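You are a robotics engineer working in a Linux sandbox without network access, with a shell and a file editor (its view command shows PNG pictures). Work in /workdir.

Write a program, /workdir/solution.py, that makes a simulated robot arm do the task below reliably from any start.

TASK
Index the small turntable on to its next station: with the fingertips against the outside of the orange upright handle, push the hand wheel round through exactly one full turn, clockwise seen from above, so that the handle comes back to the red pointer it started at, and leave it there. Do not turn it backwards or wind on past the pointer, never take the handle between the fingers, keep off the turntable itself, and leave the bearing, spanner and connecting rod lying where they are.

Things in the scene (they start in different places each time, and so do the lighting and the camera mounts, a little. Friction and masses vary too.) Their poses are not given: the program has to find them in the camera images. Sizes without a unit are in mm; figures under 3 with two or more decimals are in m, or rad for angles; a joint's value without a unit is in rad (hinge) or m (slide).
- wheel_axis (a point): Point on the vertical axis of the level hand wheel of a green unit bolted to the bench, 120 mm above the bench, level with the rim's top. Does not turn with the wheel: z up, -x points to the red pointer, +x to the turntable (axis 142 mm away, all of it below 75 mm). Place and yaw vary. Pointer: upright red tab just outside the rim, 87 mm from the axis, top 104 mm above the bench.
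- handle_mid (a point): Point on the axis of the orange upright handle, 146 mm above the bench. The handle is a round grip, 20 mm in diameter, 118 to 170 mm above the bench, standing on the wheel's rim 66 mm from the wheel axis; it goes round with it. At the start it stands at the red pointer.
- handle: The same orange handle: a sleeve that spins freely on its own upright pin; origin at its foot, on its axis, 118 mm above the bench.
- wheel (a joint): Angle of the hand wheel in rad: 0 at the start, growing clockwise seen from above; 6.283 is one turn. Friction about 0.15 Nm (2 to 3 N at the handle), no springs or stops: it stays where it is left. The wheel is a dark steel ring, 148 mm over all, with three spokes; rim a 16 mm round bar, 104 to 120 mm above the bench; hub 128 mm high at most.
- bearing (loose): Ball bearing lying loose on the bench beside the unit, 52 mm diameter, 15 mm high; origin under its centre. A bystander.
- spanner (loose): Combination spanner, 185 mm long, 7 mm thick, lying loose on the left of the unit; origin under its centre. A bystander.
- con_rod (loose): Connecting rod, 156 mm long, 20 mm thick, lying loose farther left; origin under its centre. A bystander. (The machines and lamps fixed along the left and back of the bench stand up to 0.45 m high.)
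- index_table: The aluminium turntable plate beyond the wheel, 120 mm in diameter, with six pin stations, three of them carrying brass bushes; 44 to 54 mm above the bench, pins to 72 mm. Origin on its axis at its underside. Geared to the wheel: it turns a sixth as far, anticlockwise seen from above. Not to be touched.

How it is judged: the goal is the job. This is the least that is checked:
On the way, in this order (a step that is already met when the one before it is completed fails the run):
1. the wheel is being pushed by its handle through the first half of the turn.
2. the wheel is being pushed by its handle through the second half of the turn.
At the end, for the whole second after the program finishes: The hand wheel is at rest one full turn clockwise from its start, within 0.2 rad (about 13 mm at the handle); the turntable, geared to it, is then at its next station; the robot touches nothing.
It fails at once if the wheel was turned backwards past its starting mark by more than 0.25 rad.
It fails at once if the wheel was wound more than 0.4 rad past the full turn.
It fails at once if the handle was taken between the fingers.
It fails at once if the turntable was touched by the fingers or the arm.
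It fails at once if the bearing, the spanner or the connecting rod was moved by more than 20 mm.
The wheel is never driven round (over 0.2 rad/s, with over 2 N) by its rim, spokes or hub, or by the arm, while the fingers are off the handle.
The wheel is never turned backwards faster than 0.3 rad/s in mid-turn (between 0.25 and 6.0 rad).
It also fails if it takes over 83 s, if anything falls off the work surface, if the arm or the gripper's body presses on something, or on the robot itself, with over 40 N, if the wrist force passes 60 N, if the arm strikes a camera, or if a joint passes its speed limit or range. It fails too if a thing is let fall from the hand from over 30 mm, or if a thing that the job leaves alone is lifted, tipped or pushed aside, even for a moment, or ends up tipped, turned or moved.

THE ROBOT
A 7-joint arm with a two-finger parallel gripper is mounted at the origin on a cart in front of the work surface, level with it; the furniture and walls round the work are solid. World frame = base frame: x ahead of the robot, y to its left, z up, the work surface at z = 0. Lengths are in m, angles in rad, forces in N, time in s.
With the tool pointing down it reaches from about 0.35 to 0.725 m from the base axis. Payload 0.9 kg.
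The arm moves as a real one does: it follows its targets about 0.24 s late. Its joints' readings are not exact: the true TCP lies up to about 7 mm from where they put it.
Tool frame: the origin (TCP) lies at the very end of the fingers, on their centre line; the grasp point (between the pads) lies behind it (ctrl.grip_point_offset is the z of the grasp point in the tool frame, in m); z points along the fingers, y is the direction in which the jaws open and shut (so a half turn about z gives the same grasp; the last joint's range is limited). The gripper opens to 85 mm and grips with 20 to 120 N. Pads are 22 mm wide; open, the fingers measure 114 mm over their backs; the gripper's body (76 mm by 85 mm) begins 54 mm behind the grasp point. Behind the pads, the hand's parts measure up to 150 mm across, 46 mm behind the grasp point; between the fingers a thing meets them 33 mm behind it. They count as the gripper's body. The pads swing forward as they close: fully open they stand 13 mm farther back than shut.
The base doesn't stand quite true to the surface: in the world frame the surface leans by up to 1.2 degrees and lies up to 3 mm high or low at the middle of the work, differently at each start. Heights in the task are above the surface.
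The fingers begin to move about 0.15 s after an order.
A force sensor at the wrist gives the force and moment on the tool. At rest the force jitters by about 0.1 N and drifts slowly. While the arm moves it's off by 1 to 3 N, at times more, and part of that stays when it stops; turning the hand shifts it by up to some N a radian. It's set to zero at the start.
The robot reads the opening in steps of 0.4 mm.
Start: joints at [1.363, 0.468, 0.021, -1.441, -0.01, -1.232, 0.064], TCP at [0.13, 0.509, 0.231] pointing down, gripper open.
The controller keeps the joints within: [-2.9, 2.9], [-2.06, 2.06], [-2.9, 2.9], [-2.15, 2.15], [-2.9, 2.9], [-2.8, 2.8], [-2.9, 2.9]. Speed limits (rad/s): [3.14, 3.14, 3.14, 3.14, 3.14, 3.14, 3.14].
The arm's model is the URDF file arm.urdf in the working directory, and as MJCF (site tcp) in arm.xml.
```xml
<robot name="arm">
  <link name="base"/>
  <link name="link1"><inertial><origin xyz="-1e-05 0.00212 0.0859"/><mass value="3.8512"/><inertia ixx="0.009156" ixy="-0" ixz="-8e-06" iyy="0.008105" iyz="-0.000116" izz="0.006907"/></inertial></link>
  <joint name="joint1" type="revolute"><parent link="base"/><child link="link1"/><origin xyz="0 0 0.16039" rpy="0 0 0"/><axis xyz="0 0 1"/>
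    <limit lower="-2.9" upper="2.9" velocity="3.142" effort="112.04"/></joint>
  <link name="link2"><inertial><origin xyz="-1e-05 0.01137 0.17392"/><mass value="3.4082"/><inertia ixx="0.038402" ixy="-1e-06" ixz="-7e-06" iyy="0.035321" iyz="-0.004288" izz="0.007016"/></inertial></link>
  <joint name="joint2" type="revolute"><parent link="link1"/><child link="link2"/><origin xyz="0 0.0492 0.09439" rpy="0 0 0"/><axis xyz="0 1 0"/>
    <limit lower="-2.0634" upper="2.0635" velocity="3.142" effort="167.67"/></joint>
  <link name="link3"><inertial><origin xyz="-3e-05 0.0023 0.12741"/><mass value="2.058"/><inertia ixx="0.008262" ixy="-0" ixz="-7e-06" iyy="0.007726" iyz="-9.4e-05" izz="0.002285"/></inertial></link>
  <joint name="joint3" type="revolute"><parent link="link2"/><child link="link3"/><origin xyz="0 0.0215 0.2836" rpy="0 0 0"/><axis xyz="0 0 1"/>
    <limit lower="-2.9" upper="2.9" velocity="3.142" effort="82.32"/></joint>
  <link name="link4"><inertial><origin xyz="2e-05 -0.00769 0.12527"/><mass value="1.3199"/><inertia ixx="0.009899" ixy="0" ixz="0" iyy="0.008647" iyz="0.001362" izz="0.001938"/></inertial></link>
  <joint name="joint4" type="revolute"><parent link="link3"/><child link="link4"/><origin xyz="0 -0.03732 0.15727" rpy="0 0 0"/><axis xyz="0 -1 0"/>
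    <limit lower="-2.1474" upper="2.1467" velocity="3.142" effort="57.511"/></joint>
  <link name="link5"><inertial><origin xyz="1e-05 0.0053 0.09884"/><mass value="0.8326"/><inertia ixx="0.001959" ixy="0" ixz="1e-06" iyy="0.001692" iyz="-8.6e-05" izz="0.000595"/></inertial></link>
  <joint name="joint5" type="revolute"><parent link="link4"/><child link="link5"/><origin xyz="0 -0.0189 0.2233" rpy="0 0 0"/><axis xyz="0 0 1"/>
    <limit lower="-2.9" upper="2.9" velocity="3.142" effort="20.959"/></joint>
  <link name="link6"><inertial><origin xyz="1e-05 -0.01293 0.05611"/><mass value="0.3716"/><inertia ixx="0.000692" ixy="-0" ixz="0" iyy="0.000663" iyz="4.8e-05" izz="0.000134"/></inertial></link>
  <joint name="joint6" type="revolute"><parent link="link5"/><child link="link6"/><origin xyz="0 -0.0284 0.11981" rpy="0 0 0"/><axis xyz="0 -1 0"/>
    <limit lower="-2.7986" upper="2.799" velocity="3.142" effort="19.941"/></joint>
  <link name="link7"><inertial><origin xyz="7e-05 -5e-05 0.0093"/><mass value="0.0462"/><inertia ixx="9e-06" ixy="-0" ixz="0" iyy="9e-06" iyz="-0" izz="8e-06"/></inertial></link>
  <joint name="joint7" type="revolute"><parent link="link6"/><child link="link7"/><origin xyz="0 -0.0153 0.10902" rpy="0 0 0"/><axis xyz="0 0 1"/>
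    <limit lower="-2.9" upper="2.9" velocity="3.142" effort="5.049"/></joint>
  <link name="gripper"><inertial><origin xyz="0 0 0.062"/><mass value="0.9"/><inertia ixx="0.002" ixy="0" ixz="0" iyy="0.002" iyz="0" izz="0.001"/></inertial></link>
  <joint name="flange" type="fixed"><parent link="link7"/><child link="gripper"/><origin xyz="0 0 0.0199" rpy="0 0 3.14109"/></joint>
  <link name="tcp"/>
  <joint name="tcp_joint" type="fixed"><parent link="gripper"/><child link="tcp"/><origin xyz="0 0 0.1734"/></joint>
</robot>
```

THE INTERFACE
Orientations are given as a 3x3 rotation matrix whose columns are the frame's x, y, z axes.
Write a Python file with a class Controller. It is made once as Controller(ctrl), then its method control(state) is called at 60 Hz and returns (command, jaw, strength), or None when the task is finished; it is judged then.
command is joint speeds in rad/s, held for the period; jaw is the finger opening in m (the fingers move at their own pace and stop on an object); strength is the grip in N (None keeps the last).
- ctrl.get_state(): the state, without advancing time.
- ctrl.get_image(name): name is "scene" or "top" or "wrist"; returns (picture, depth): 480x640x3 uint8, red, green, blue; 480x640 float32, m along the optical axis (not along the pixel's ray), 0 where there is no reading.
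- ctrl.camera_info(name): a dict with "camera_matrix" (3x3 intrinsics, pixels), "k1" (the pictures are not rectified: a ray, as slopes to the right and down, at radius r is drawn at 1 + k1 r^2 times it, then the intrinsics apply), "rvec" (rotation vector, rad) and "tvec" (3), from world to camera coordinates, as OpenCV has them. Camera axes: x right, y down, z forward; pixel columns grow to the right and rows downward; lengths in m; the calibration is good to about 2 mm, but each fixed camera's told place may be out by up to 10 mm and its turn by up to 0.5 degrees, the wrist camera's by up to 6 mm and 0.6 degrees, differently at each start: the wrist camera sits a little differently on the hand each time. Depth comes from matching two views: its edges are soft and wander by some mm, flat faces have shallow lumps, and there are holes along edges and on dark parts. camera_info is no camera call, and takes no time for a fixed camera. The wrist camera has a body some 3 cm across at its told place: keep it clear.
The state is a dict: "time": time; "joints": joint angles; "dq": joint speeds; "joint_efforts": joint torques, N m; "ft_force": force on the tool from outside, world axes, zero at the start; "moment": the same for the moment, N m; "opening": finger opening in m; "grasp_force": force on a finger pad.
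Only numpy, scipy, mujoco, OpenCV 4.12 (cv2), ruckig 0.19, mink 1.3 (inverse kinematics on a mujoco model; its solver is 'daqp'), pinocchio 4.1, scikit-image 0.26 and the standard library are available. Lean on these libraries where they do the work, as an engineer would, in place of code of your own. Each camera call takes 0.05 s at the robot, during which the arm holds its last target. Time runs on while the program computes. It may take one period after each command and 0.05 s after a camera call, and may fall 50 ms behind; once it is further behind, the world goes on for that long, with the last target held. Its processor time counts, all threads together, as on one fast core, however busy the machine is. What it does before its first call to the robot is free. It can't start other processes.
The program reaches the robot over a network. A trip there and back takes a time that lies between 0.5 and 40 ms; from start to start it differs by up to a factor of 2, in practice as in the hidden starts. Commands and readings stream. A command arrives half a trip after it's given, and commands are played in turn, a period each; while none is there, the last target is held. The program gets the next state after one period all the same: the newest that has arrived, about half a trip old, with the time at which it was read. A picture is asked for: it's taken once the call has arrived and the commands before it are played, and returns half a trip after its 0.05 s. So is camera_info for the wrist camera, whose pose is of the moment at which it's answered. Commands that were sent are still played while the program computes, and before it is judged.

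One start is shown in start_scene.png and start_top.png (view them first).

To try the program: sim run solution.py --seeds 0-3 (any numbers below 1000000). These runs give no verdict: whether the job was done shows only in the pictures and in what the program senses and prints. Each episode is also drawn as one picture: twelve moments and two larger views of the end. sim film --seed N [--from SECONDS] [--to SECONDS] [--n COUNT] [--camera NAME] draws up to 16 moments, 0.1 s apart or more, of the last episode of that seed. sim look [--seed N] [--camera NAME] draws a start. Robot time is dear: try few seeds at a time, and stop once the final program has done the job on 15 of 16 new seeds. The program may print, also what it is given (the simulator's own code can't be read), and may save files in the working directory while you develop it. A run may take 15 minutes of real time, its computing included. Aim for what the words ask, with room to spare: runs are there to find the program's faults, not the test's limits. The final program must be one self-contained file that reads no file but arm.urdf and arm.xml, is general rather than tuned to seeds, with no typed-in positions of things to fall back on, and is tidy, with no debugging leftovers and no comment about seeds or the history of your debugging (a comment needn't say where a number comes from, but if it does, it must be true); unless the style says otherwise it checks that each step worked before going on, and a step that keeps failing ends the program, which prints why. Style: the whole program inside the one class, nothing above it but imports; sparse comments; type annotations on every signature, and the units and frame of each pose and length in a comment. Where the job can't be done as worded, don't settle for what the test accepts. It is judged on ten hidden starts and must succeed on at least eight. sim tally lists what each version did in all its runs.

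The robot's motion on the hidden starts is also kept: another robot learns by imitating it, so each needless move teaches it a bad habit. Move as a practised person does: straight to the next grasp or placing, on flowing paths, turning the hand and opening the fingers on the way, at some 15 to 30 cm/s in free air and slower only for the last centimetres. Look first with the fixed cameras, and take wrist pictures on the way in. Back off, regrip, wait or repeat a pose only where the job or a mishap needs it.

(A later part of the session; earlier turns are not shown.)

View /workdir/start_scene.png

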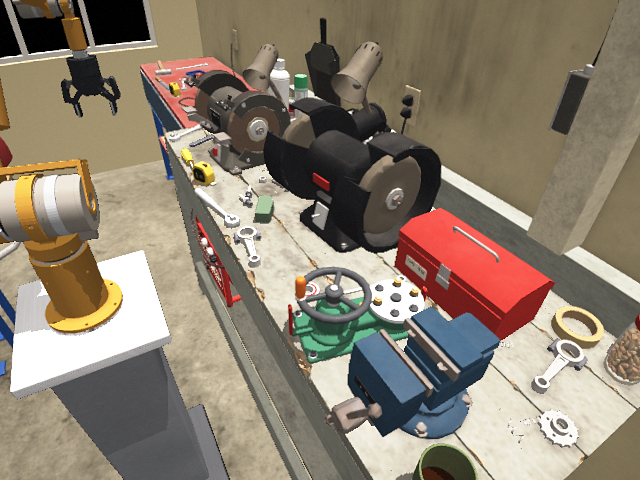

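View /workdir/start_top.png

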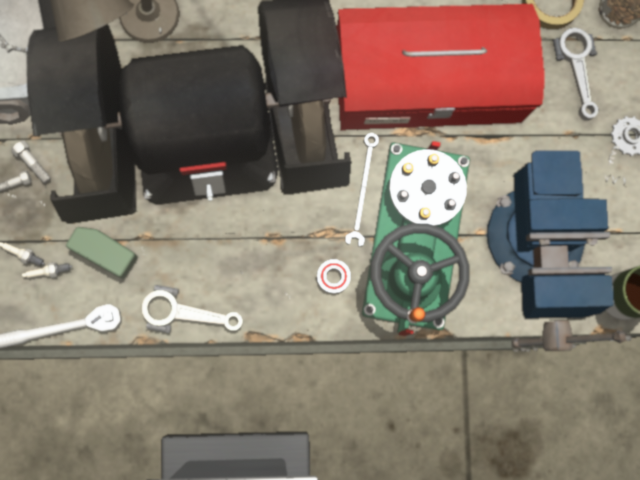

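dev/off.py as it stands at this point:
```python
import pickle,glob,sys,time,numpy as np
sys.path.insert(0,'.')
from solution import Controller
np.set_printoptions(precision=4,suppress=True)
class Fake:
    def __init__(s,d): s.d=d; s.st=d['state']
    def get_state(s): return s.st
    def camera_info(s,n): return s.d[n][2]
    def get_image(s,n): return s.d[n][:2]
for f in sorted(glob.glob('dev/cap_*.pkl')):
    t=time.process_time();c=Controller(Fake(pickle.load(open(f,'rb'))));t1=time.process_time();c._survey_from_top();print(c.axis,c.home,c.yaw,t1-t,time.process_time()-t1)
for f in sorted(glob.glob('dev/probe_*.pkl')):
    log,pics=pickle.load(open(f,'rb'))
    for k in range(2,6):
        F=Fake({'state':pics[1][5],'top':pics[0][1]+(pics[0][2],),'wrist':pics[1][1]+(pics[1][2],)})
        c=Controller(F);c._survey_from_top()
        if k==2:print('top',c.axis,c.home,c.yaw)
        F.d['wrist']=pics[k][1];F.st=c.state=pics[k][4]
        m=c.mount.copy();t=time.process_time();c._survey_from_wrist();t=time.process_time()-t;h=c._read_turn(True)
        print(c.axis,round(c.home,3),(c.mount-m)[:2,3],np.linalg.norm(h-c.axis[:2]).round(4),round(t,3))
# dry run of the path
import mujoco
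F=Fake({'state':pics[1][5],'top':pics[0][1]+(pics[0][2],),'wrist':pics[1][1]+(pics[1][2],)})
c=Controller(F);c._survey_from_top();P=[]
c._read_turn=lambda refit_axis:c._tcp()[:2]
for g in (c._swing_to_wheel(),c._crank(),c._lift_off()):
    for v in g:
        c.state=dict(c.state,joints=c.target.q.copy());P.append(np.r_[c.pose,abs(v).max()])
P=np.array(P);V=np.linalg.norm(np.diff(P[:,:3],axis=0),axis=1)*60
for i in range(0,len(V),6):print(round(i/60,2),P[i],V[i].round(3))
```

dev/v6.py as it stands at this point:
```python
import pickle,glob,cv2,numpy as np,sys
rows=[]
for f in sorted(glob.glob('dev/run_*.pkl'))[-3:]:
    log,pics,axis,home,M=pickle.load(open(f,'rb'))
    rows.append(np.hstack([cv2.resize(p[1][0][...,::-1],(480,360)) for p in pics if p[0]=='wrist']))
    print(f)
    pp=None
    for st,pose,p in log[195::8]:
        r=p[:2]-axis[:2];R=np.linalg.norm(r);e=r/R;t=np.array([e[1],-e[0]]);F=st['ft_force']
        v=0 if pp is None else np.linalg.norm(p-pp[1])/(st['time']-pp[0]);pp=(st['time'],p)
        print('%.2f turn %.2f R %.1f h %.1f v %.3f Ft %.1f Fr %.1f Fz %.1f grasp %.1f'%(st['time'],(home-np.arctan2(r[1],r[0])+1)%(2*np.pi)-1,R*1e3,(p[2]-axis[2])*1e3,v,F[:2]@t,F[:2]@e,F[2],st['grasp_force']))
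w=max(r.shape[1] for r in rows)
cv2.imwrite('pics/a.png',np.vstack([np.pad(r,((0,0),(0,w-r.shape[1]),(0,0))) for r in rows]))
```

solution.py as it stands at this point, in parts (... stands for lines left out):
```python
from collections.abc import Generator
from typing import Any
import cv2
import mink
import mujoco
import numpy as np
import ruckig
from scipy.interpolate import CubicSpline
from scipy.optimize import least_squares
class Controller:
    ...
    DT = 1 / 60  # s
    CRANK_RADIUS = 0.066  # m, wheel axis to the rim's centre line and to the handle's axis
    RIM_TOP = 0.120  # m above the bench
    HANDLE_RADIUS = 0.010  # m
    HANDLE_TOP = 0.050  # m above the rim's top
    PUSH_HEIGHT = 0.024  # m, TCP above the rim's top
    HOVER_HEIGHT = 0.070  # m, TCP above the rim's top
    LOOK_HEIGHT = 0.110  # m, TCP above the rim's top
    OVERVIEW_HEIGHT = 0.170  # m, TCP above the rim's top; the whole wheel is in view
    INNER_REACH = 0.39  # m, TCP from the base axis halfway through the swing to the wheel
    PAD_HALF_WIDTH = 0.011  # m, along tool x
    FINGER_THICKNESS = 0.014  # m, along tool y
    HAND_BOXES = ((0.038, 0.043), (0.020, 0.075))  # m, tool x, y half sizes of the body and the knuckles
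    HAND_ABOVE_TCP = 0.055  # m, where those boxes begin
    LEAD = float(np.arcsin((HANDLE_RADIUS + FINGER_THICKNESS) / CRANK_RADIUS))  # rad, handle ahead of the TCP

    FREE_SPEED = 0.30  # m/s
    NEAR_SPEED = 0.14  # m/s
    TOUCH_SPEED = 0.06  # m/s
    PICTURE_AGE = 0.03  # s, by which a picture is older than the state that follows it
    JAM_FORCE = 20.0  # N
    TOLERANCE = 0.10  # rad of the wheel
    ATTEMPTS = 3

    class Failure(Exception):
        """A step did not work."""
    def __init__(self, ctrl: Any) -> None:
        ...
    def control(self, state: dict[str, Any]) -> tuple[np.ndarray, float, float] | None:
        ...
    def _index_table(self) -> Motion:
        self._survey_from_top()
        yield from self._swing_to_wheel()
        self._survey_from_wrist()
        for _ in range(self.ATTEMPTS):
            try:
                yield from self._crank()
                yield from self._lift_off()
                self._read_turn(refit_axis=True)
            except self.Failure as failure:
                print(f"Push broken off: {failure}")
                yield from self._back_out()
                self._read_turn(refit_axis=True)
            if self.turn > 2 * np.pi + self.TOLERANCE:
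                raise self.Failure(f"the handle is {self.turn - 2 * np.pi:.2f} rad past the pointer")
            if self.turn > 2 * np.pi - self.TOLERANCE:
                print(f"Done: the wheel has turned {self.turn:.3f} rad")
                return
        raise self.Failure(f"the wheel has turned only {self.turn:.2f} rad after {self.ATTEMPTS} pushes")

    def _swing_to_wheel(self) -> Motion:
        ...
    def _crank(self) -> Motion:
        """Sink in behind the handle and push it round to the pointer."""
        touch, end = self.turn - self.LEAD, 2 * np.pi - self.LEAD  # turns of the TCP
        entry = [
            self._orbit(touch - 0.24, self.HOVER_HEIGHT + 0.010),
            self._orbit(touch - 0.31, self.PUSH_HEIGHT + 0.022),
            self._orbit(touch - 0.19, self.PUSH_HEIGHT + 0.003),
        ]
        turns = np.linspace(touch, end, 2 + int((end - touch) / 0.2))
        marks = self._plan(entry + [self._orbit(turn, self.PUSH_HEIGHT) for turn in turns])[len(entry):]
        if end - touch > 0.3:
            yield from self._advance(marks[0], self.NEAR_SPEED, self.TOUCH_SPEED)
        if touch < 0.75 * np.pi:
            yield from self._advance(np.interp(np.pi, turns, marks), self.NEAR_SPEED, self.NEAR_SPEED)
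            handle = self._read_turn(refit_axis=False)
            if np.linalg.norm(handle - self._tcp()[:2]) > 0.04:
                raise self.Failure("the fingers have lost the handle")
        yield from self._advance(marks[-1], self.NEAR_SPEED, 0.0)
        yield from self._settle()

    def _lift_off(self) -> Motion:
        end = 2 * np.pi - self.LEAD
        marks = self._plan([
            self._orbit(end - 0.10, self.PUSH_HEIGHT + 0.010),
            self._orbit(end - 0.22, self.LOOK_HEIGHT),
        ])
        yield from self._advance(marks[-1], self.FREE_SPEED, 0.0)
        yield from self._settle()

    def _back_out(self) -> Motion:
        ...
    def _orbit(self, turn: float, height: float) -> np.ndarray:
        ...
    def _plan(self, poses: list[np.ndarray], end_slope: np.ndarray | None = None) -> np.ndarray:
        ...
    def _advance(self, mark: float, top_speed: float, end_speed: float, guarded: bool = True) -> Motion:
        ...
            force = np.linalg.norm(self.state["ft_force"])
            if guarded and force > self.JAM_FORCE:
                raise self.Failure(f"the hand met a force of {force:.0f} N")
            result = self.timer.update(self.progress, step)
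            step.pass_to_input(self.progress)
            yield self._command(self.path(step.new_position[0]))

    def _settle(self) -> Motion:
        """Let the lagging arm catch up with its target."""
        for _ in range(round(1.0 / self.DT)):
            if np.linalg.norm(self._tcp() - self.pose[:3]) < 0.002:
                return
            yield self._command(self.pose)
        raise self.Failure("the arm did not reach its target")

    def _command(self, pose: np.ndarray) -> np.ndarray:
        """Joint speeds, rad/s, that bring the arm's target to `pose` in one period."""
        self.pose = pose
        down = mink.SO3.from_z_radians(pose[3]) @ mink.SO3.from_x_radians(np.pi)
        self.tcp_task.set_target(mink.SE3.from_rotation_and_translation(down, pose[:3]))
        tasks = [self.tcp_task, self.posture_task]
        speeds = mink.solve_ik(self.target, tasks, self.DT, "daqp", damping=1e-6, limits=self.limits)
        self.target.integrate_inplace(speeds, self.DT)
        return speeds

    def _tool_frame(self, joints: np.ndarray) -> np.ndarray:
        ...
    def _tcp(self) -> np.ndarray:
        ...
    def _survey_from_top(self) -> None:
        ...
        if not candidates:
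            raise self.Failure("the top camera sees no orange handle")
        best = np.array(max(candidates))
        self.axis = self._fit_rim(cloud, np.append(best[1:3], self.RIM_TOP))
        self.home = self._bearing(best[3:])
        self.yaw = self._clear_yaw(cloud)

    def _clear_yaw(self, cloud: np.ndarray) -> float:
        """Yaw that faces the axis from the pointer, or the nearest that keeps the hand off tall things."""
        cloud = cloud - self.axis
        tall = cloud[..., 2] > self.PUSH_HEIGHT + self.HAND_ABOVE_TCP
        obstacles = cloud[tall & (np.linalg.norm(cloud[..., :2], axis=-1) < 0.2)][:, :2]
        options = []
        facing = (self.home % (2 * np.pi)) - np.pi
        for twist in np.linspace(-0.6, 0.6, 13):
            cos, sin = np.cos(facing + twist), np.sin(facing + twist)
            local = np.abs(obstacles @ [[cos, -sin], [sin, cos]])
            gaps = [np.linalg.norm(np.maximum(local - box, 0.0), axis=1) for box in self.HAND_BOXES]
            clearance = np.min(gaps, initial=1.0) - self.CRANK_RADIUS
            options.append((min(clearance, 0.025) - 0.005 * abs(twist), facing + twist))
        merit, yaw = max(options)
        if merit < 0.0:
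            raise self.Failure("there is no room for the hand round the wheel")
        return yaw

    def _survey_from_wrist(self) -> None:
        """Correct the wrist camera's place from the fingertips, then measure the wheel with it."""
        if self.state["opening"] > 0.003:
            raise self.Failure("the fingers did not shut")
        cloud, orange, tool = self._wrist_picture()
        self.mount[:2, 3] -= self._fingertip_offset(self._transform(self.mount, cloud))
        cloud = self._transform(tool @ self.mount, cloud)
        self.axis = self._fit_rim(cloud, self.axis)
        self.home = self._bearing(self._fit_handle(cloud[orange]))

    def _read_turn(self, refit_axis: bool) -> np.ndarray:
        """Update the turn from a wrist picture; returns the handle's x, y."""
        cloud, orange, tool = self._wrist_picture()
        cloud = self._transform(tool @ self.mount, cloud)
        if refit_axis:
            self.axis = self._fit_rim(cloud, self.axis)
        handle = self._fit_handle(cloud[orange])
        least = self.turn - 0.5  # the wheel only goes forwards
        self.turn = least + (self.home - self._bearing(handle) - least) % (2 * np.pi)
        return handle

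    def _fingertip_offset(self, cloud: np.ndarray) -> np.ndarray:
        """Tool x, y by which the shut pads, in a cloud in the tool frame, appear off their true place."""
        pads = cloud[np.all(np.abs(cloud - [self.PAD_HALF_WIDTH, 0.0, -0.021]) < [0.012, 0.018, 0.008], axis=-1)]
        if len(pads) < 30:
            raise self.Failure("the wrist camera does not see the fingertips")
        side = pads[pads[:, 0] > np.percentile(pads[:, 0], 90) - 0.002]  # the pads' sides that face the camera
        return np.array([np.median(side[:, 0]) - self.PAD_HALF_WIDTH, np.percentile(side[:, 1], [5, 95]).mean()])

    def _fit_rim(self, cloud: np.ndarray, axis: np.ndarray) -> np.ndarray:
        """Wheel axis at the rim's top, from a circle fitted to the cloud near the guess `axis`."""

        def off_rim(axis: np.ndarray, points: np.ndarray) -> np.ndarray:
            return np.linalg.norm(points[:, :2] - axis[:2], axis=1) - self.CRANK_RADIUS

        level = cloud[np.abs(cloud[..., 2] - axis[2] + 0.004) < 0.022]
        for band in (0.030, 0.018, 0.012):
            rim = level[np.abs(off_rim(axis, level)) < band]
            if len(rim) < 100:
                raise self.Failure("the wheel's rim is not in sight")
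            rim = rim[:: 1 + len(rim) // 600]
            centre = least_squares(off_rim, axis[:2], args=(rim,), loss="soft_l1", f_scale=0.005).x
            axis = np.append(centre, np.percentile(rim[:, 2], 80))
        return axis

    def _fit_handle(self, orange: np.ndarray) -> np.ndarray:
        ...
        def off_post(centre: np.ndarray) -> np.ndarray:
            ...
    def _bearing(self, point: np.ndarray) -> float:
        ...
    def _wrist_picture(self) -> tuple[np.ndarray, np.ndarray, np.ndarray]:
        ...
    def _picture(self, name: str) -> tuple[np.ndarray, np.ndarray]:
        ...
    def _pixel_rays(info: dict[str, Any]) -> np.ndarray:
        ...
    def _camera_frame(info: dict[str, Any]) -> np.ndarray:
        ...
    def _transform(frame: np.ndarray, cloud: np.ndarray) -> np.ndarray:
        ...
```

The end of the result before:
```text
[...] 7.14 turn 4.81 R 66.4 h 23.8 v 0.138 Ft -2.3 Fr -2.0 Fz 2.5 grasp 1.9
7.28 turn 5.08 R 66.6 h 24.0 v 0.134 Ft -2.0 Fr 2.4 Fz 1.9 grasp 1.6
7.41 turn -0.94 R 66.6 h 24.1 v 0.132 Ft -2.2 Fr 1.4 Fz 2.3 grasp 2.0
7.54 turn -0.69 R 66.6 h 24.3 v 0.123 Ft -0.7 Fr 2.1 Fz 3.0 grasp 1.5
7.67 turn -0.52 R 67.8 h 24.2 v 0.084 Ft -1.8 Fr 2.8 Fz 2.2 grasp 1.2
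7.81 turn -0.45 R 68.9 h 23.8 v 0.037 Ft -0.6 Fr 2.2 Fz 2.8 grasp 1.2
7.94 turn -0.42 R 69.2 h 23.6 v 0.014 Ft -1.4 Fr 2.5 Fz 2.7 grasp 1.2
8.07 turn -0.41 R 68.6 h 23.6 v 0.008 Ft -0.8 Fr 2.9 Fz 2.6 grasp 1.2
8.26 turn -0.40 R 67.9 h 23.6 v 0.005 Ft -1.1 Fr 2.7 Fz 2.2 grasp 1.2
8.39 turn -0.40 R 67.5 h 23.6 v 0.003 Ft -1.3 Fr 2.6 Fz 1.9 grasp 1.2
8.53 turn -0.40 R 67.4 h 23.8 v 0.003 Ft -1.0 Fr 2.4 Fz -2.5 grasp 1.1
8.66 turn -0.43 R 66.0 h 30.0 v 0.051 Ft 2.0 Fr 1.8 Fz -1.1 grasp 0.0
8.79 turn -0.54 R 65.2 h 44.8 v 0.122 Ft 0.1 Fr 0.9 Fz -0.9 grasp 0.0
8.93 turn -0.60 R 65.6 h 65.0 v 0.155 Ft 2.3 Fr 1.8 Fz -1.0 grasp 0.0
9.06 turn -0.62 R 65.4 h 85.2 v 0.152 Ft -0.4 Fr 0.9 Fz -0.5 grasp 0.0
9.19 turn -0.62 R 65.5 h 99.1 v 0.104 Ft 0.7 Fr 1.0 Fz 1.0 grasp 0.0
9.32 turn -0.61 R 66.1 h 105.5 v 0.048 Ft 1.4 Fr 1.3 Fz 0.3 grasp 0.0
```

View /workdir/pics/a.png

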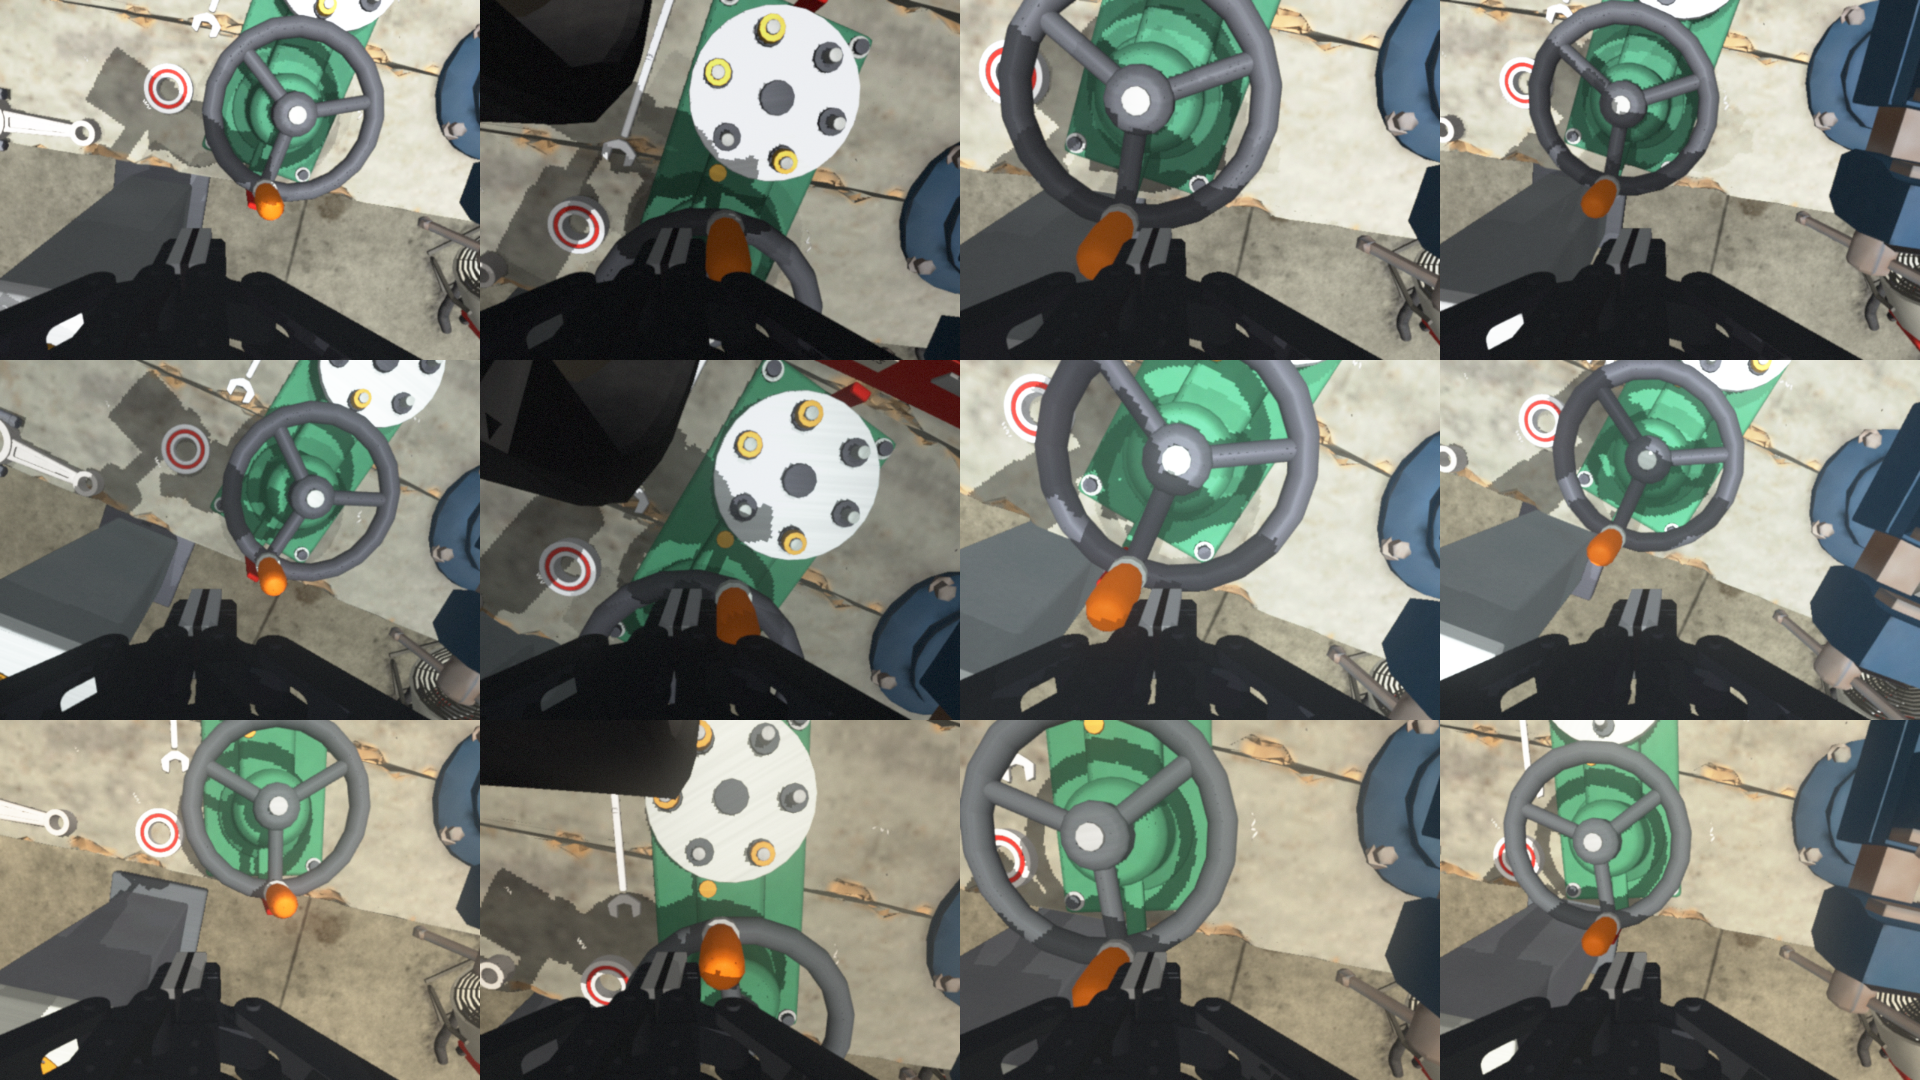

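```bash
cd /workdir; cat > dev/v7.py <<'E'
exec(open('dev/off.py').read().split("for f in sorted")[0])
d=pickle.load(open(sorted(glob.glob('dev/cap_*.pkl'))[0],'rb'))
def meas(c,im,q,axis):
    c.ctrl.d['wrist']=im;cl,o=c._picture('wrist');cl=c._transform(c._tool_frame(q)@c.mount,cl)
    c.axis=c._fit_rim(cl,axis);h=c._fit_handle(cl[o]);r=cl-c.axis;R=np.hypot(r[...,0],r[...,1])
    p=r[(R>.026)&(R<.052)&(abs(r[...,2]+.005)<.01)];b=c._bearing(h)
    z=np.exp(3j*(np.arctan2(p[:,1],p[:,0])-b)).mean()
    return c.axis,b,b+np.angle(z)/3,abs(z)
for f in sorted(glob.glob('dev/run_*.pkl')):
    log,pics,axis,home,M=pickle.load(open(f,'rb'));c=Controller(Fake(dict(d)));c.mount=M
    W=[p for p in pics if p[0]=='wrist'];W=[W[0]]+W[2:];ref=meas(c,W[-1][1],W[-1][2]['joints'],axis)[0]
    for n,im,st in W:
        a,b,sb,z=meas(c,im,st['joints'],axis);v=(c._tool_frame(st['joints']+.01*st['dq'])-c._tool_frame(st['joints']))[:3,3]*100
        t0=max(l[0]['time'] for l in log if l[0]['time']<st['time']-.01)
        print('t0 %.4f t1 %.4f'%(t0,st['time']),a,v,'age %.3f'%((a-ref)[1]/v[1]),'handle %.3f spokes %.3f %.2f'%(b,sb,z))
    print()
for f in sorted(glob.glob('dev/probe_*.pkl')):
    log,pics=pickle.load(open(f,'rb'));F=Fake({'state':pics[1][5],'top':pics[0][1]+(pics[0][2],),'wrist':pics[1][1]+(pics[1][2],)})
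    c=Controller(F);c._survey_from_top();axis=c.axis;ref=meas(c,pics[4][1],pics[4][4]['joints'],axis)[0]
    for p in pics[2:6]:
        st=p[4];a,b,sb,z=meas(c,p[1],st['joints'],axis);v=(c._tool_frame(st['joints']+.01*st['dq'])-c._tool_frame(st['joints']))[:3,3]*100
        print('t0 %.4f t1 %.4f'%(p[3]['time'],st['time']),a,v,'age %.3f'%((a-ref)[1]/v[1]),'handle %.3f spokes %.3f %.2f'%(b,sb,z))
    print()
E
python dev/v7.py
```

```text
t0 3.2500 t1 3.3083 [ 0.4546 -0.2714  0.1175] [-0.0027 -0.1915 -0.0342] age 0.050 handle 3.016 spokes 2.980 0.97
t0 8.0917 t1 8.1417 [ 0.4564 -0.261   0.1192] [ 0.002   0.0064 -0.0018] age 0.138 handle 3.135 spokes 3.128 0.96
t0 9.3250 t1 9.3750 [ 0.4541 -0.2618  0.1201] [-0.0013 -0.0018  0.0099] age -0.000 handle 3.092 spokes 3.100 0.97

t0 3.2667 t1 3.3250 [ 0.4731 -0.2725  0.1197] [ 0.0069 -0.1884 -0.0334] age 0.048 handle 3.030 spokes 2.998 0.97
t0 8.0417 t1 8.0917 [ 0.4731 -0.2618  0.1216] [-0.0008  0.0031  0.0003] age 0.506 handle 3.134 spokes 3.123 0.96
t0 9.2750 t1 9.3250 [ 0.4719 -0.2634  0.1224] [-0.0008 -0.0006  0.0118] age -0.000 handle 3.094 spokes 3.100 0.97

t0 3.2833 t1 3.3333 [ 0.4529 -0.2627  0.1192] [ 0.0533 -0.1812 -0.0361] age 0.037 handle -2.880 spokes -2.905 0.97
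t0 8.1750 t1 8.2250 [ 0.4519 -0.2557  0.1209] [0.0019 0.0059 0.0001] age 0.040 handle -2.822 spokes -2.805 0.97
t0 9.4083 t1 9.4583 [ 0.451  -0.256   0.1214] [-0.0024 -0.0023  0.0101] age -0.000 handle -2.850 spokes -2.826 0.97

t0 3.8667 t1 3.9250 [ 0.4471 -0.2604  0.1209] [-0.0249 -0.177   0.0041] age 0.044 handle -2.896 spokes -2.910 0.97
t0 4.2583 t1 4.3083 [ 0.447  -0.258   0.1209] [-0.0186 -0.1068 -0.0005] age 0.051 handle -2.917 spokes -2.903 0.97
t0 5.3917 t1 5.4417 [ 0.4472 -0.2526  0.121 ] [ 0.0002 -0.0012  0.0009] age -0.000 handle -2.930 spokes -2.898 0.97
t0 10.4583 t1 10.5167 [ 0.4472 -0.2524  0.1211] [ 0.001  -0.      0.0002] age -14.946 handle -2.925 spokes -2.898 0.97

t0 3.8667 t1 3.9250 [ 0.4297 -0.3198  0.1154] [-0.0263 -0.1779  0.0047] age 0.044 handle 2.929 spokes 2.890 0.97
t0 4.2583 t1 4.3083 [ 0.43  -0.317  0.115] [-0.0182 -0.1069 -0.0005] age 0.047 handle 2.915 spokes 2.898 0.97
t0 5.3917 t1 5.4417 [ 0.4311 -0.3119  0.1151] [-0.0003  0.0001 -0.0011] age 0.000 handle 2.907 spokes 2.907 0.97
t0 10.4583 t1 10.5167 [ 0.4312 -0.3121  0.115 ] [-0.0006 -0.0003 -0.0006] age 0.700 handle 2.907 spokes 2.905 0.97
```

```bash
cd /workdir; cat > dev/v8.py <<'E'
exec(open('dev/off.py').read().split("for f in sorted")[0])
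import cv2
d=pickle.load(open(sorted(glob.glob('dev/cap_*.pkl'))[0],'rb'))
T=[]
for f in sorted(glob.glob('dev/run_*.pkl')):
    log,pics,axis,home,M=pickle.load(open(f,'rb'));c=Controller(Fake(dict(d)));c.mount=M
    n,im,st=[p for p in pics if p[0]=='wrist'][1];c.ctrl.d['wrist']=im
    cl,o=c._picture('wrist');k=cl[:110];cl=c._transform(c._tool_frame(st['joints']-.048*st['dq'])@M,k)
    G=cl[(cl[...,2]>.19)];print(axis,len(G),np.percentile(G,[.5,50,99.5],axis=0))
    for box in c.HAND_BOXES:
        best=1
        for s,pose,p in log:
            y=pose[3];L=abs((G[:,:2]-p[:2])@[[np.cos(y),-np.sin(y)],[np.sin(y),np.cos(y)]]);best=min(best,np.linalg.norm(np.maximum(L-box,0),axis=1).min())
        print(box,best)
    I=np.zeros((600,600,3),np.uint8);col=cv2.applyColorMap(np.clip((G[:,2]-.19)/.12*255,0,255).astype(np.uint8)[:,None],cv2.COLORMAP_TURBO)[:,0]
    px=lambda p:(int((-.1-p[1])*2000),int((.68-p[0])*2000))
    for g,q in zip(G,col):cv2.circle(I,px(g),1,q.tolist())
    for s,pose,p in log[200:]:cv2.circle(I,px(p),1,(255,255,255))
    T.append(I)
cv2.imwrite('pics/a.png',np.hstack(T))
E
python dev/v8.py; sim film --seed 13 --from 5.2 --to 6.0 --n 4 --camera scene
```

View /workdir/pics/a.png

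```text
[ 0.4541 -0.2619  0.1199] 3110 [[ 0.5705 -0.2025  0.1906]
 [ 0.5842 -0.2005  0.2125]
 [ 0.5965 -0.1864  0.2257]]
(0.038, 0.043) 0.02193990118168257
(0.02, 0.075) 0.03990266207544217
[ 0.4719 -0.2632  0.122 ] 4849 [[ 0.5753 -0.2003  0.191 ]
 [ 0.5924 -0.1974  0.2273]
 [ 0.6052 -0.1774  0.2361]]
(0.038, 0.043) 0.016271949254252828
(0.02, 0.075) 0.03427194925425282
[ 0.4509 -0.2555  0.1211] 4633 [[ 0.571  -0.1979  0.1902]
 [ 0.5801 -0.1818  0.2092]
 [ 0.5923 -0.1504  0.2208]]
(0.038, 0.043) 0.030729521730913888
(0.02, 0.075) 0.04872952173091388
picture: /workdir/pics/part_0_13.png
```

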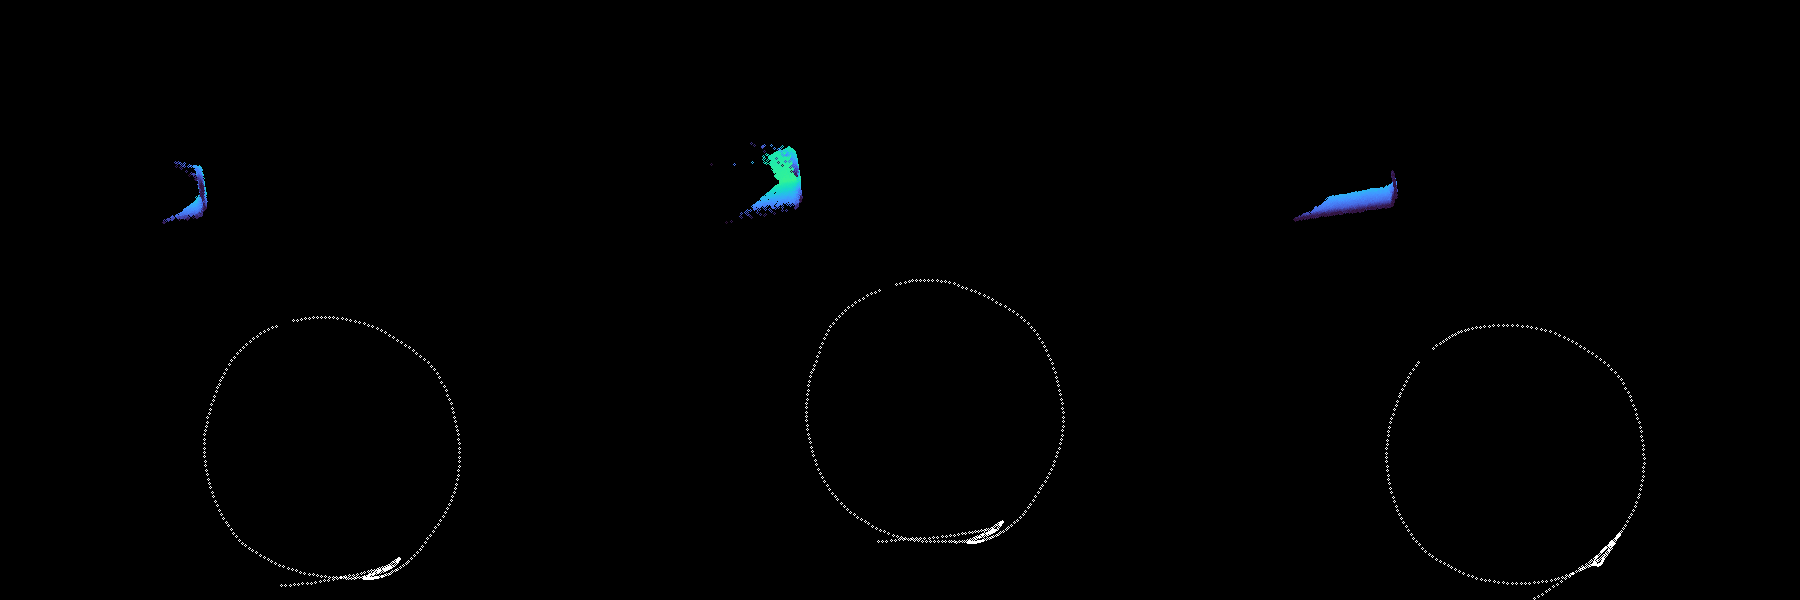

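```bash
cd /workdir; python - <<'E'
s=open('solution.py').read()
def rep(a,b):
    global s
    assert s.count(a)==1,a
    s=s.replace(a,b)
rep("FINGER_THICKNESS = 0.014","FINGER_THICKNESS = 0.013")
rep(s[s.index("    HAND_BOXES ="):s.index("    LEAD =")],'''    HAND_BOXES = (  # m, tool frame: centre x, y, half sizes x, y, height of the underside above the TCP
        ((0.0, 0.0), (0.020, 0.075), 0.055),  # knuckles
        ((0.0, 0.0), (0.038, 0.043), 0.070),  # body
        ((0.067, 0.019), (0.020, 0.020), 0.120),  # wrist camera
    )
''')
rep("""  # rad, handle ahead of the TCP
""","""  # rad, handle ahead of the TCP
    END_TURN = 2 * np.pi - LEAD + 0.03  # rad, of the TCP's target; a little extra for the arm's give
""")
rep("PICTURE_AGE = 0.03 ","PICTURE_AGE = 0.05 ")
rep("touch, end = self.turn - self.LEAD, 2 * np.pi - self.LEAD  # turns of the TCP","touch = self.turn - self.LEAD  # turn of the TCP at first contact")
rep("np.linspace(touch, end, 2 + int((end - touch) / 0.2))","np.linspace(touch, self.END_TURN, 2 + int((self.END_TURN - touch) / 0.2))")
rep("if end - touch > 0.3","if self.END_TURN - touch > 0.3")
rep("""        end = 2 * np.pi - self.LEAD
""","")
rep("end - 0.10","self.END_TURN - 0.10");rep("end - 0.22","self.END_TURN - 0.22")
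rep("""            handle = self._read_turn(refit_axis=False)
            if np.linalg.norm(handle - self._tcp()[:2]) > 0.04:
                raise self.Failure("the fingers have lost the handle")
""","""            self._check_contact()
""")
rep("""                yield from self._lift_off()
                self._read_turn(refit_axis=True)
""","""                yield from self._lift_off()
                self._check_wheel()
""")
rep("self._read_turn(refit_axis=True)","self._check_wheel()")
rep(s[s.index("    def _settle("):s.index("    def _command(")],'''    def _settle(self) -> Motion:
        """Let the lagging arm catch up with its target."""
        for _ in range(round(1.0 / self.DT)):
            if np.linalg.norm(self._tcp() - self.pose[:3]) < 0.004:
                return
            yield self._command(self.pose)
        raise self.Failure("the arm did not reach its target")

''')
rep(s[s.index("    def _clear_yaw("):s.index("    def _survey_from_wrist(")],'''    def _clear_yaw(self, cloud: np.ndarray) -> float:
        """Yaw that faces the axis from the pointer, or the nearest that keeps the hand off tall things."""
        cloud = cloud - self.axis - [0.0, 0.0, self.PUSH_HEIGHT]
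        obstacles = cloud[(cloud[..., 2] > 0.04) & (np.linalg.norm(cloud[..., :2], axis=-1) < 0.22)]
        facing = self.home % (2 * np.pi) - np.pi
        options = []
        for twist in np.linspace(-0.6, 0.6, 13):
            cos, sin = np.cos(facing + twist), np.sin(facing + twist)
            local = obstacles[:, :2] @ [[cos, sin], [sin, -cos]]  # along tool x, y
            clearance = 0.025  # m; more than this is of no use
            for centre, half_size, underside in self.HAND_BOXES:
                outside = np.maximum(np.abs(local[obstacles[:, 2] > underside] - centre) - half_size, 0.0)
                clearance = np.min(np.linalg.norm(outside, axis=1) - self.CRANK_RADIUS, initial=clearance)
            options.append((clearance - 0.005 * abs(twist), clearance, facing + twist))
        _, clearance, yaw = max(options)
        if clearance < 0.0:
            raise self.Failure("there is no room for the hand round the wheel")
        return yaw

''')
rep(s[s.index("        cloud = self._transform(tool @ self.mount, cloud)\n        self.axis"):s.index("    def _fingertip_offset(")],'''        self.home = self._fit_wheel(self._transform(tool @ self.mount, cloud), orange)

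    def _check_contact(self) -> None:
        """See that the handle is going round with the fingertips."""
        cloud, orange, tool = self._wrist_picture()
        handle = self._fit_handle(self._transform(tool @ self.mount, cloud[orange]))
        if np.linalg.norm(handle - tool[:2, 3]) > 0.035:
            raise self.Failure("the fingers have lost the handle")
        self._note_turn(self._bearing(handle))

    def _check_wheel(self) -> None:
        cloud, orange, tool = self._wrist_picture()
        self._note_turn(self._fit_wheel(self._transform(tool @ self.mount, cloud), orange))

    def _note_turn(self, bearing: float) -> None:
        least = self.turn - 0.5  # the wheel only goes forwards
        self.turn = least + (self.home - bearing - least) % (2 * np.pi)

''')
rep("    def _fit_rim(",'''    def _fit_wheel(self, cloud: np.ndarray, orange: np.ndarray) -> float:
        """Refit the axis; returns the handle's bearing, sharpened by the three spokes, one of which leads to it."""
        self.axis = self._fit_rim(cloud, self.axis)
        bearing = self._bearing(self._fit_handle(cloud[orange]))
        level = cloud[np.abs(cloud[..., 2] - self.axis[2] + 0.005) < 0.010] - self.axis
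        spokes = level[np.abs(np.linalg.norm(level[:, :2], axis=1) - 0.039) < 0.013]
        phase = np.sum(np.exp(3j * (np.arctan2(spokes[:, 1], spokes[:, 0]) - bearing)))
        if abs(phase) <= 0.7 * len(spokes):
            raise self.Failure("the wheel's spokes are not in sight")
        return bearing + float(np.angle(phase)) / 3

    def _fit_rim(''')
open('solution.py','w').write(s)
w=open('dev/wrap.txt').read().replace("s._read_turn(False)","s._check_contact()");open('dev/wrap.txt','w').write(w)
E
cat > dev/v9.py <<'E'
exec(open('dev/off.py').read().split("for f in sorted")[0])
src=open('solution.py').read().replace("        if clearance < 0.0:","        print('clear %.4f yaw %.2f facing %.2f'%(clearance,yaw,facing))\n        if clearance < 0.0:");exec(src)
for f in sorted(glob.glob('dev/cap_*.pkl')):
    d=pickle.load(open(f,'rb'));Controller(Fake(d))._survey_from_top()
E
python dev/v9.py
(sed "s/^        if clearance < 0.0:/        print('clear %.4f yaw %.2f facing %.2f'%(clearance,yaw,facing))\n&/" solution.py; cat dev/wrap.txt; echo PEEK=False) > dev/t.py; sim run dev/t.py --seeds 11-13; python dev/v6.py | awk 'NR%1==0' | tail -48
```

```text
clear 0.0250 yaw 0.22 facing 0.22
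clear 0.0250 yaw 0.02 facing 0.02
clear 0.0250 yaw -0.30 facing -0.30
clear 0.0250 yaw -0.25 facing -0.25
seed 11: ran (12.17 s)
  peaks (forces smoothed over 0.04 s; joint_speed as a share of its limit): {'wrist_N': 5.73, 'joint_speed': 0.29}
  printed:
    clear 0.0250 yaw -0.31 facing -0.31
    tip offset [-0.0052  0.003 ]
    t 3.39 axis [ 0.4269 -0.291   0.1139] bearing 2.879 r 0.0667 in tool [0.0241 0.0337 0.0724] yaw -0.31
    t 6.11 axis [ 0.4269 -0.291   0.1139] bearing -0.099 r 0.0648 in tool [ 0.0056  0.0234 -0.025 ] yaw -0.31
    t 8.97 axis [ 0.4262 -0.2923  0.1137] bearing 2.856 r 0.0673 in tool [-0.0136 -0.0337  0.0566] yaw -0.31
    Done: the wheel has turned 6.284 rad
    top: handle moved px [0.28 0.16] => -0.006 rad past
seed 12: ran (11.91 s)
  peaks (forces smoothed over 0.04 s; joint_speed as a share of its limit): {'wrist_N': 5.83, 'joint_speed': 0.27}
  printed:
    clear 0.0250 yaw -0.23 facing -0.23
    tip offset [0.0018 0.0013]
    t 3.26 axis [ 0.4334 -0.2522  0.1246] bearing 2.973 r 0.0671 in tool [0.014  0.0413 0.0587] yaw -0.23
    t 5.94 axis [ 0.4334 -0.2522  0.1246] bearing -0.017 r 0.0644 in tool [ 0.0043  0.0228 -0.0249] yaw -0.23
    t 8.81 axis [ 0.4326 -0.254   0.1256] bearing 2.908 r 0.0669 in tool [-0.013  -0.035   0.0554] yaw -0.23
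    Done: the wheel has turned 6.316 rad
    top: handle moved px [-1.27 -0.29] => 0.027 rad past
seed 13: ran (12.09 s)
  peaks (forces smoothed over 0.04 s; joint_speed as a share of its limit): {'wrist_N': 5.05, 'joint_speed': 0.42}
  printed:
    clear 0.0250 yaw 0.41 facing -0.19
    tip offset [-0.0004  0.0045]
    t 3.33 axis [ 0.4727 -0.2628  0.1215] bearing 3.035 r 0.0661 in tool [-0.0191  0.0392  0.0668] yaw 0.41
    t 6.03 axis [ 0.4727 -0.2628  0.1215] bearing 0.023 r 0.0641 in tool [-0.0088  0.0227 -0.0261] yaw 0.41
    t 8.97 axis [ 0.4721 -0.263   0.1219] bearing 2.962 r 0.0664 in tool [ 0.0096 -0.0366  0.0563] yaw 0.41
    Done: the wheel has turned 6.319 rad
    top: handle moved px [-1.79 -0.33] => 0.038 rad past
seed 11 drawn, picture: /workdir/pics/film_12_11.png
seed 12 drawn, picture: /workdir/pics/film_12_12.png
seed 13 drawn, picture: /workdir/pics/film_12_13.png
3 run
8.21 turn -0.43 R 64.5 h 41.0 v 0.108 Ft 2.0 Fr -1.0 Fz -0.5 grasp 0.0
8.34 turn -0.50 R 64.6 h 60.2 v 0.148 Ft 0.1 Fr -0.6 Fz -0.3 grasp 0.0
8.47 turn -0.53 R 64.3 h 81.1 v 0.157 Ft 1.3 Fr -0.2 Fz 0.3 grasp 0.0
8.61 turn -0.53 R 64.1 h 96.8 v 0.118 Ft 0.3 Fr 0.2 Fz -0.4 grasp 0.0
8.74 turn -0.53 R 64.1 h 104.6 v 0.059 Ft 0.8 Fr -1.0 Fz 0.1 grasp 0.0
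dev/run_1799223260377.pkl
3.31 turn 0.45 R 100.7 h 123.6 v 0.000 Ft -0.1 Fr 0.8 Fz -0.2 grasp 0.0
3.49 turn 0.12 R 85.9 h 117.5 v 0.188 Ft -0.3 Fr -0.1 Fz 1.2 grasp 0.0
3.62 turn -0.08 R 80.0 h 112.8 v 0.134 Ft 0.8 Fr -0.1 Fz 1.1 grasp 0.0
3.76 turn -0.27 R 73.2 h 103.7 v 0.140 Ft 1.4 Fr 0.9 Fz 0.4 grasp 0.0
3.89 turn -0.45 R 67.4 h 90.3 v 0.143 Ft 0.7 Fr -1.0 Fz -0.9 grasp 0.0
4.03 turn -0.58 R 64.2 h 74.7 v 0.137 Ft 1.2 Fr -0.6 Fz 0.2 grasp 0.0
4.16 turn -0.66 R 63.0 h 57.7 v 0.133 Ft -0.1 Fr 1.0 Fz -1.4 grasp 0.0
4.29 turn -0.62 R 64.1 h 40.6 v 0.130 Ft 1.3 Fr 0.5 Fz -2.2 grasp 0.0
4.42 turn -0.49 R 64.5 h 30.4 v 0.097 Ft 0.8 Fr -0.3 Fz -0.6 grasp 0.0
4.56 turn -0.34 R 64.4 h 25.0 v 0.085 Ft 0.2 Fr 1.6 Fz -0.2 grasp 1.2
4.69 turn -0.17 R 63.4 h 25.0 v 0.083 Ft -3.2 Fr 1.8 Fz 0.4 grasp 1.6
4.83 turn 0.09 R 63.0 h 25.0 v 0.119 Ft -3.2 Fr 0.9 Fz -0.1 grasp 1.8
4.96 turn 0.36 R 62.8 h 24.9 v 0.130 Ft -4.3 Fr -1.8 Fz 0.0 grasp 2.1
5.09 turn 0.64 R 65.1 h 25.1 v 0.132 Ft -4.4 Fr 3.3 Fz -1.8 grasp 1.4
5.22 turn 0.92 R 65.2 h 25.0 v 0.136 Ft -4.7 Fr 1.0 Fz -1.5 grasp 2.3
5.36 turn 1.20 R 64.4 h 25.0 v 0.139 Ft -3.6 Fr 1.6 Fz -0.1 grasp 1.6
5.49 turn 1.48 R 65.2 h 25.0 v 0.135 Ft -3.3 Fr 1.3 Fz -0.0 grasp 1.6
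5.62 turn 1.75 R 65.8 h 25.0 v 0.134 Ft -5.4 Fr -0.6 Fz 1.1 grasp 2.2
5.76 turn 2.02 R 68.2 h 25.1 v 0.136 Ft -3.0 Fr -0.7 Fz 0.8 grasp 1.4
5.89 turn 2.27 R 69.0 h 25.1 v 0.130 Ft -4.0 Fr 0.5 Fz 1.9 grasp 1.8
6.03 turn 2.54 R 69.4 h 25.2 v 0.137 Ft -2.7 Fr 0.9 Fz 0.2 grasp 1.5
6.21 turn 2.89 R 68.1 h 25.2 v 0.129 Ft -4.2 Fr 0.4 Fz 2.8 grasp 1.6
6.34 turn 3.13 R 66.3 h 25.1 v 0.124 Ft -2.7 Fr 0.2 Fz 2.1 grasp 1.8
6.47 turn 3.41 R 64.8 h 25.0 v 0.137 Ft -3.7 Fr -2.3 Fz 1.8 grasp 1.7
6.61 turn 3.71 R 65.3 h 24.5 v 0.145 Ft -2.4 Fr -0.0 Fz 3.1 grasp 1.4
6.74 turn 4.00 R 64.0 h 23.6 v 0.141 Ft -5.0 Fr -1.4 Fz 4.2 grasp 1.8
6.88 turn 4.29 R 63.3 h 23.8 v 0.139 Ft -2.9 Fr -0.8 Fz -0.5 grasp 1.5
7.01 turn 4.58 R 63.4 h 23.7 v 0.136 Ft -2.4 Fr -0.2 Fz -1.2 grasp 1.6
7.14 turn 4.86 R 63.4 h 23.8 v 0.134 Ft -2.7 Fr -0.9 Fz -2.2 grasp 1.8
7.28 turn 5.14 R 63.5 h 23.8 v 0.134 Ft -2.5 Fr -1.5 Fz -3.2 grasp 1.7
7.41 turn -0.87 R 65.3 h 24.0 v 0.132 Ft -2.4 Fr -1.1 Fz -4.4 grasp 2.1
7.54 turn -0.62 R 66.3 h 24.0 v 0.122 Ft -1.5 Fr 1.2 Fz -3.4 grasp 1.4
7.67 turn -0.45 R 66.8 h 24.2 v 0.083 Ft -0.3 Fr 1.3 Fz -1.5 grasp 1.2
7.81 turn -0.38 R 66.3 h 24.5 v 0.039 Ft -1.3 Fr 0.7 Fz -1.6 grasp 1.1
7.94 turn -0.35 R 66.0 h 24.6 v 0.015 Ft -1.1 Fr 1.4 Fz -2.2 grasp 1.1
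8.07 turn -0.34 R 65.9 h 24.9 v 0.005 Ft -1.3 Fr 1.6 Fz -2.1 grasp 1.0
8.21 turn -0.33 R 66.2 h 27.3 v 0.018 Ft 0.1 Fr 1.2 Fz -1.2 grasp 0.5
8.34 turn -0.41 R 64.6 h 38.3 v 0.091 Ft 0.2 Fr 0.5 Fz -0.2 grasp 0.0
8.47 turn -0.49 R 64.7 h 56.3 v 0.141 Ft 0.4 Fr -0.2 Fz -0.8 grasp 0.0
8.61 turn -0.53 R 64.5 h 77.4 v 0.160 Ft -0.2 Fr 1.1 Fz 0.4 grasp 0.0
8.74 turn -0.54 R 64.2 h 94.9 v 0.132 Ft 1.4 Fr 0.5 Fz 0.5 grasp 0.0
8.88 turn -0.53 R 64.2 h 104.6 v 0.073 Ft 0.0 Fr -0.5 Fz 1.1 grasp 0.0
```

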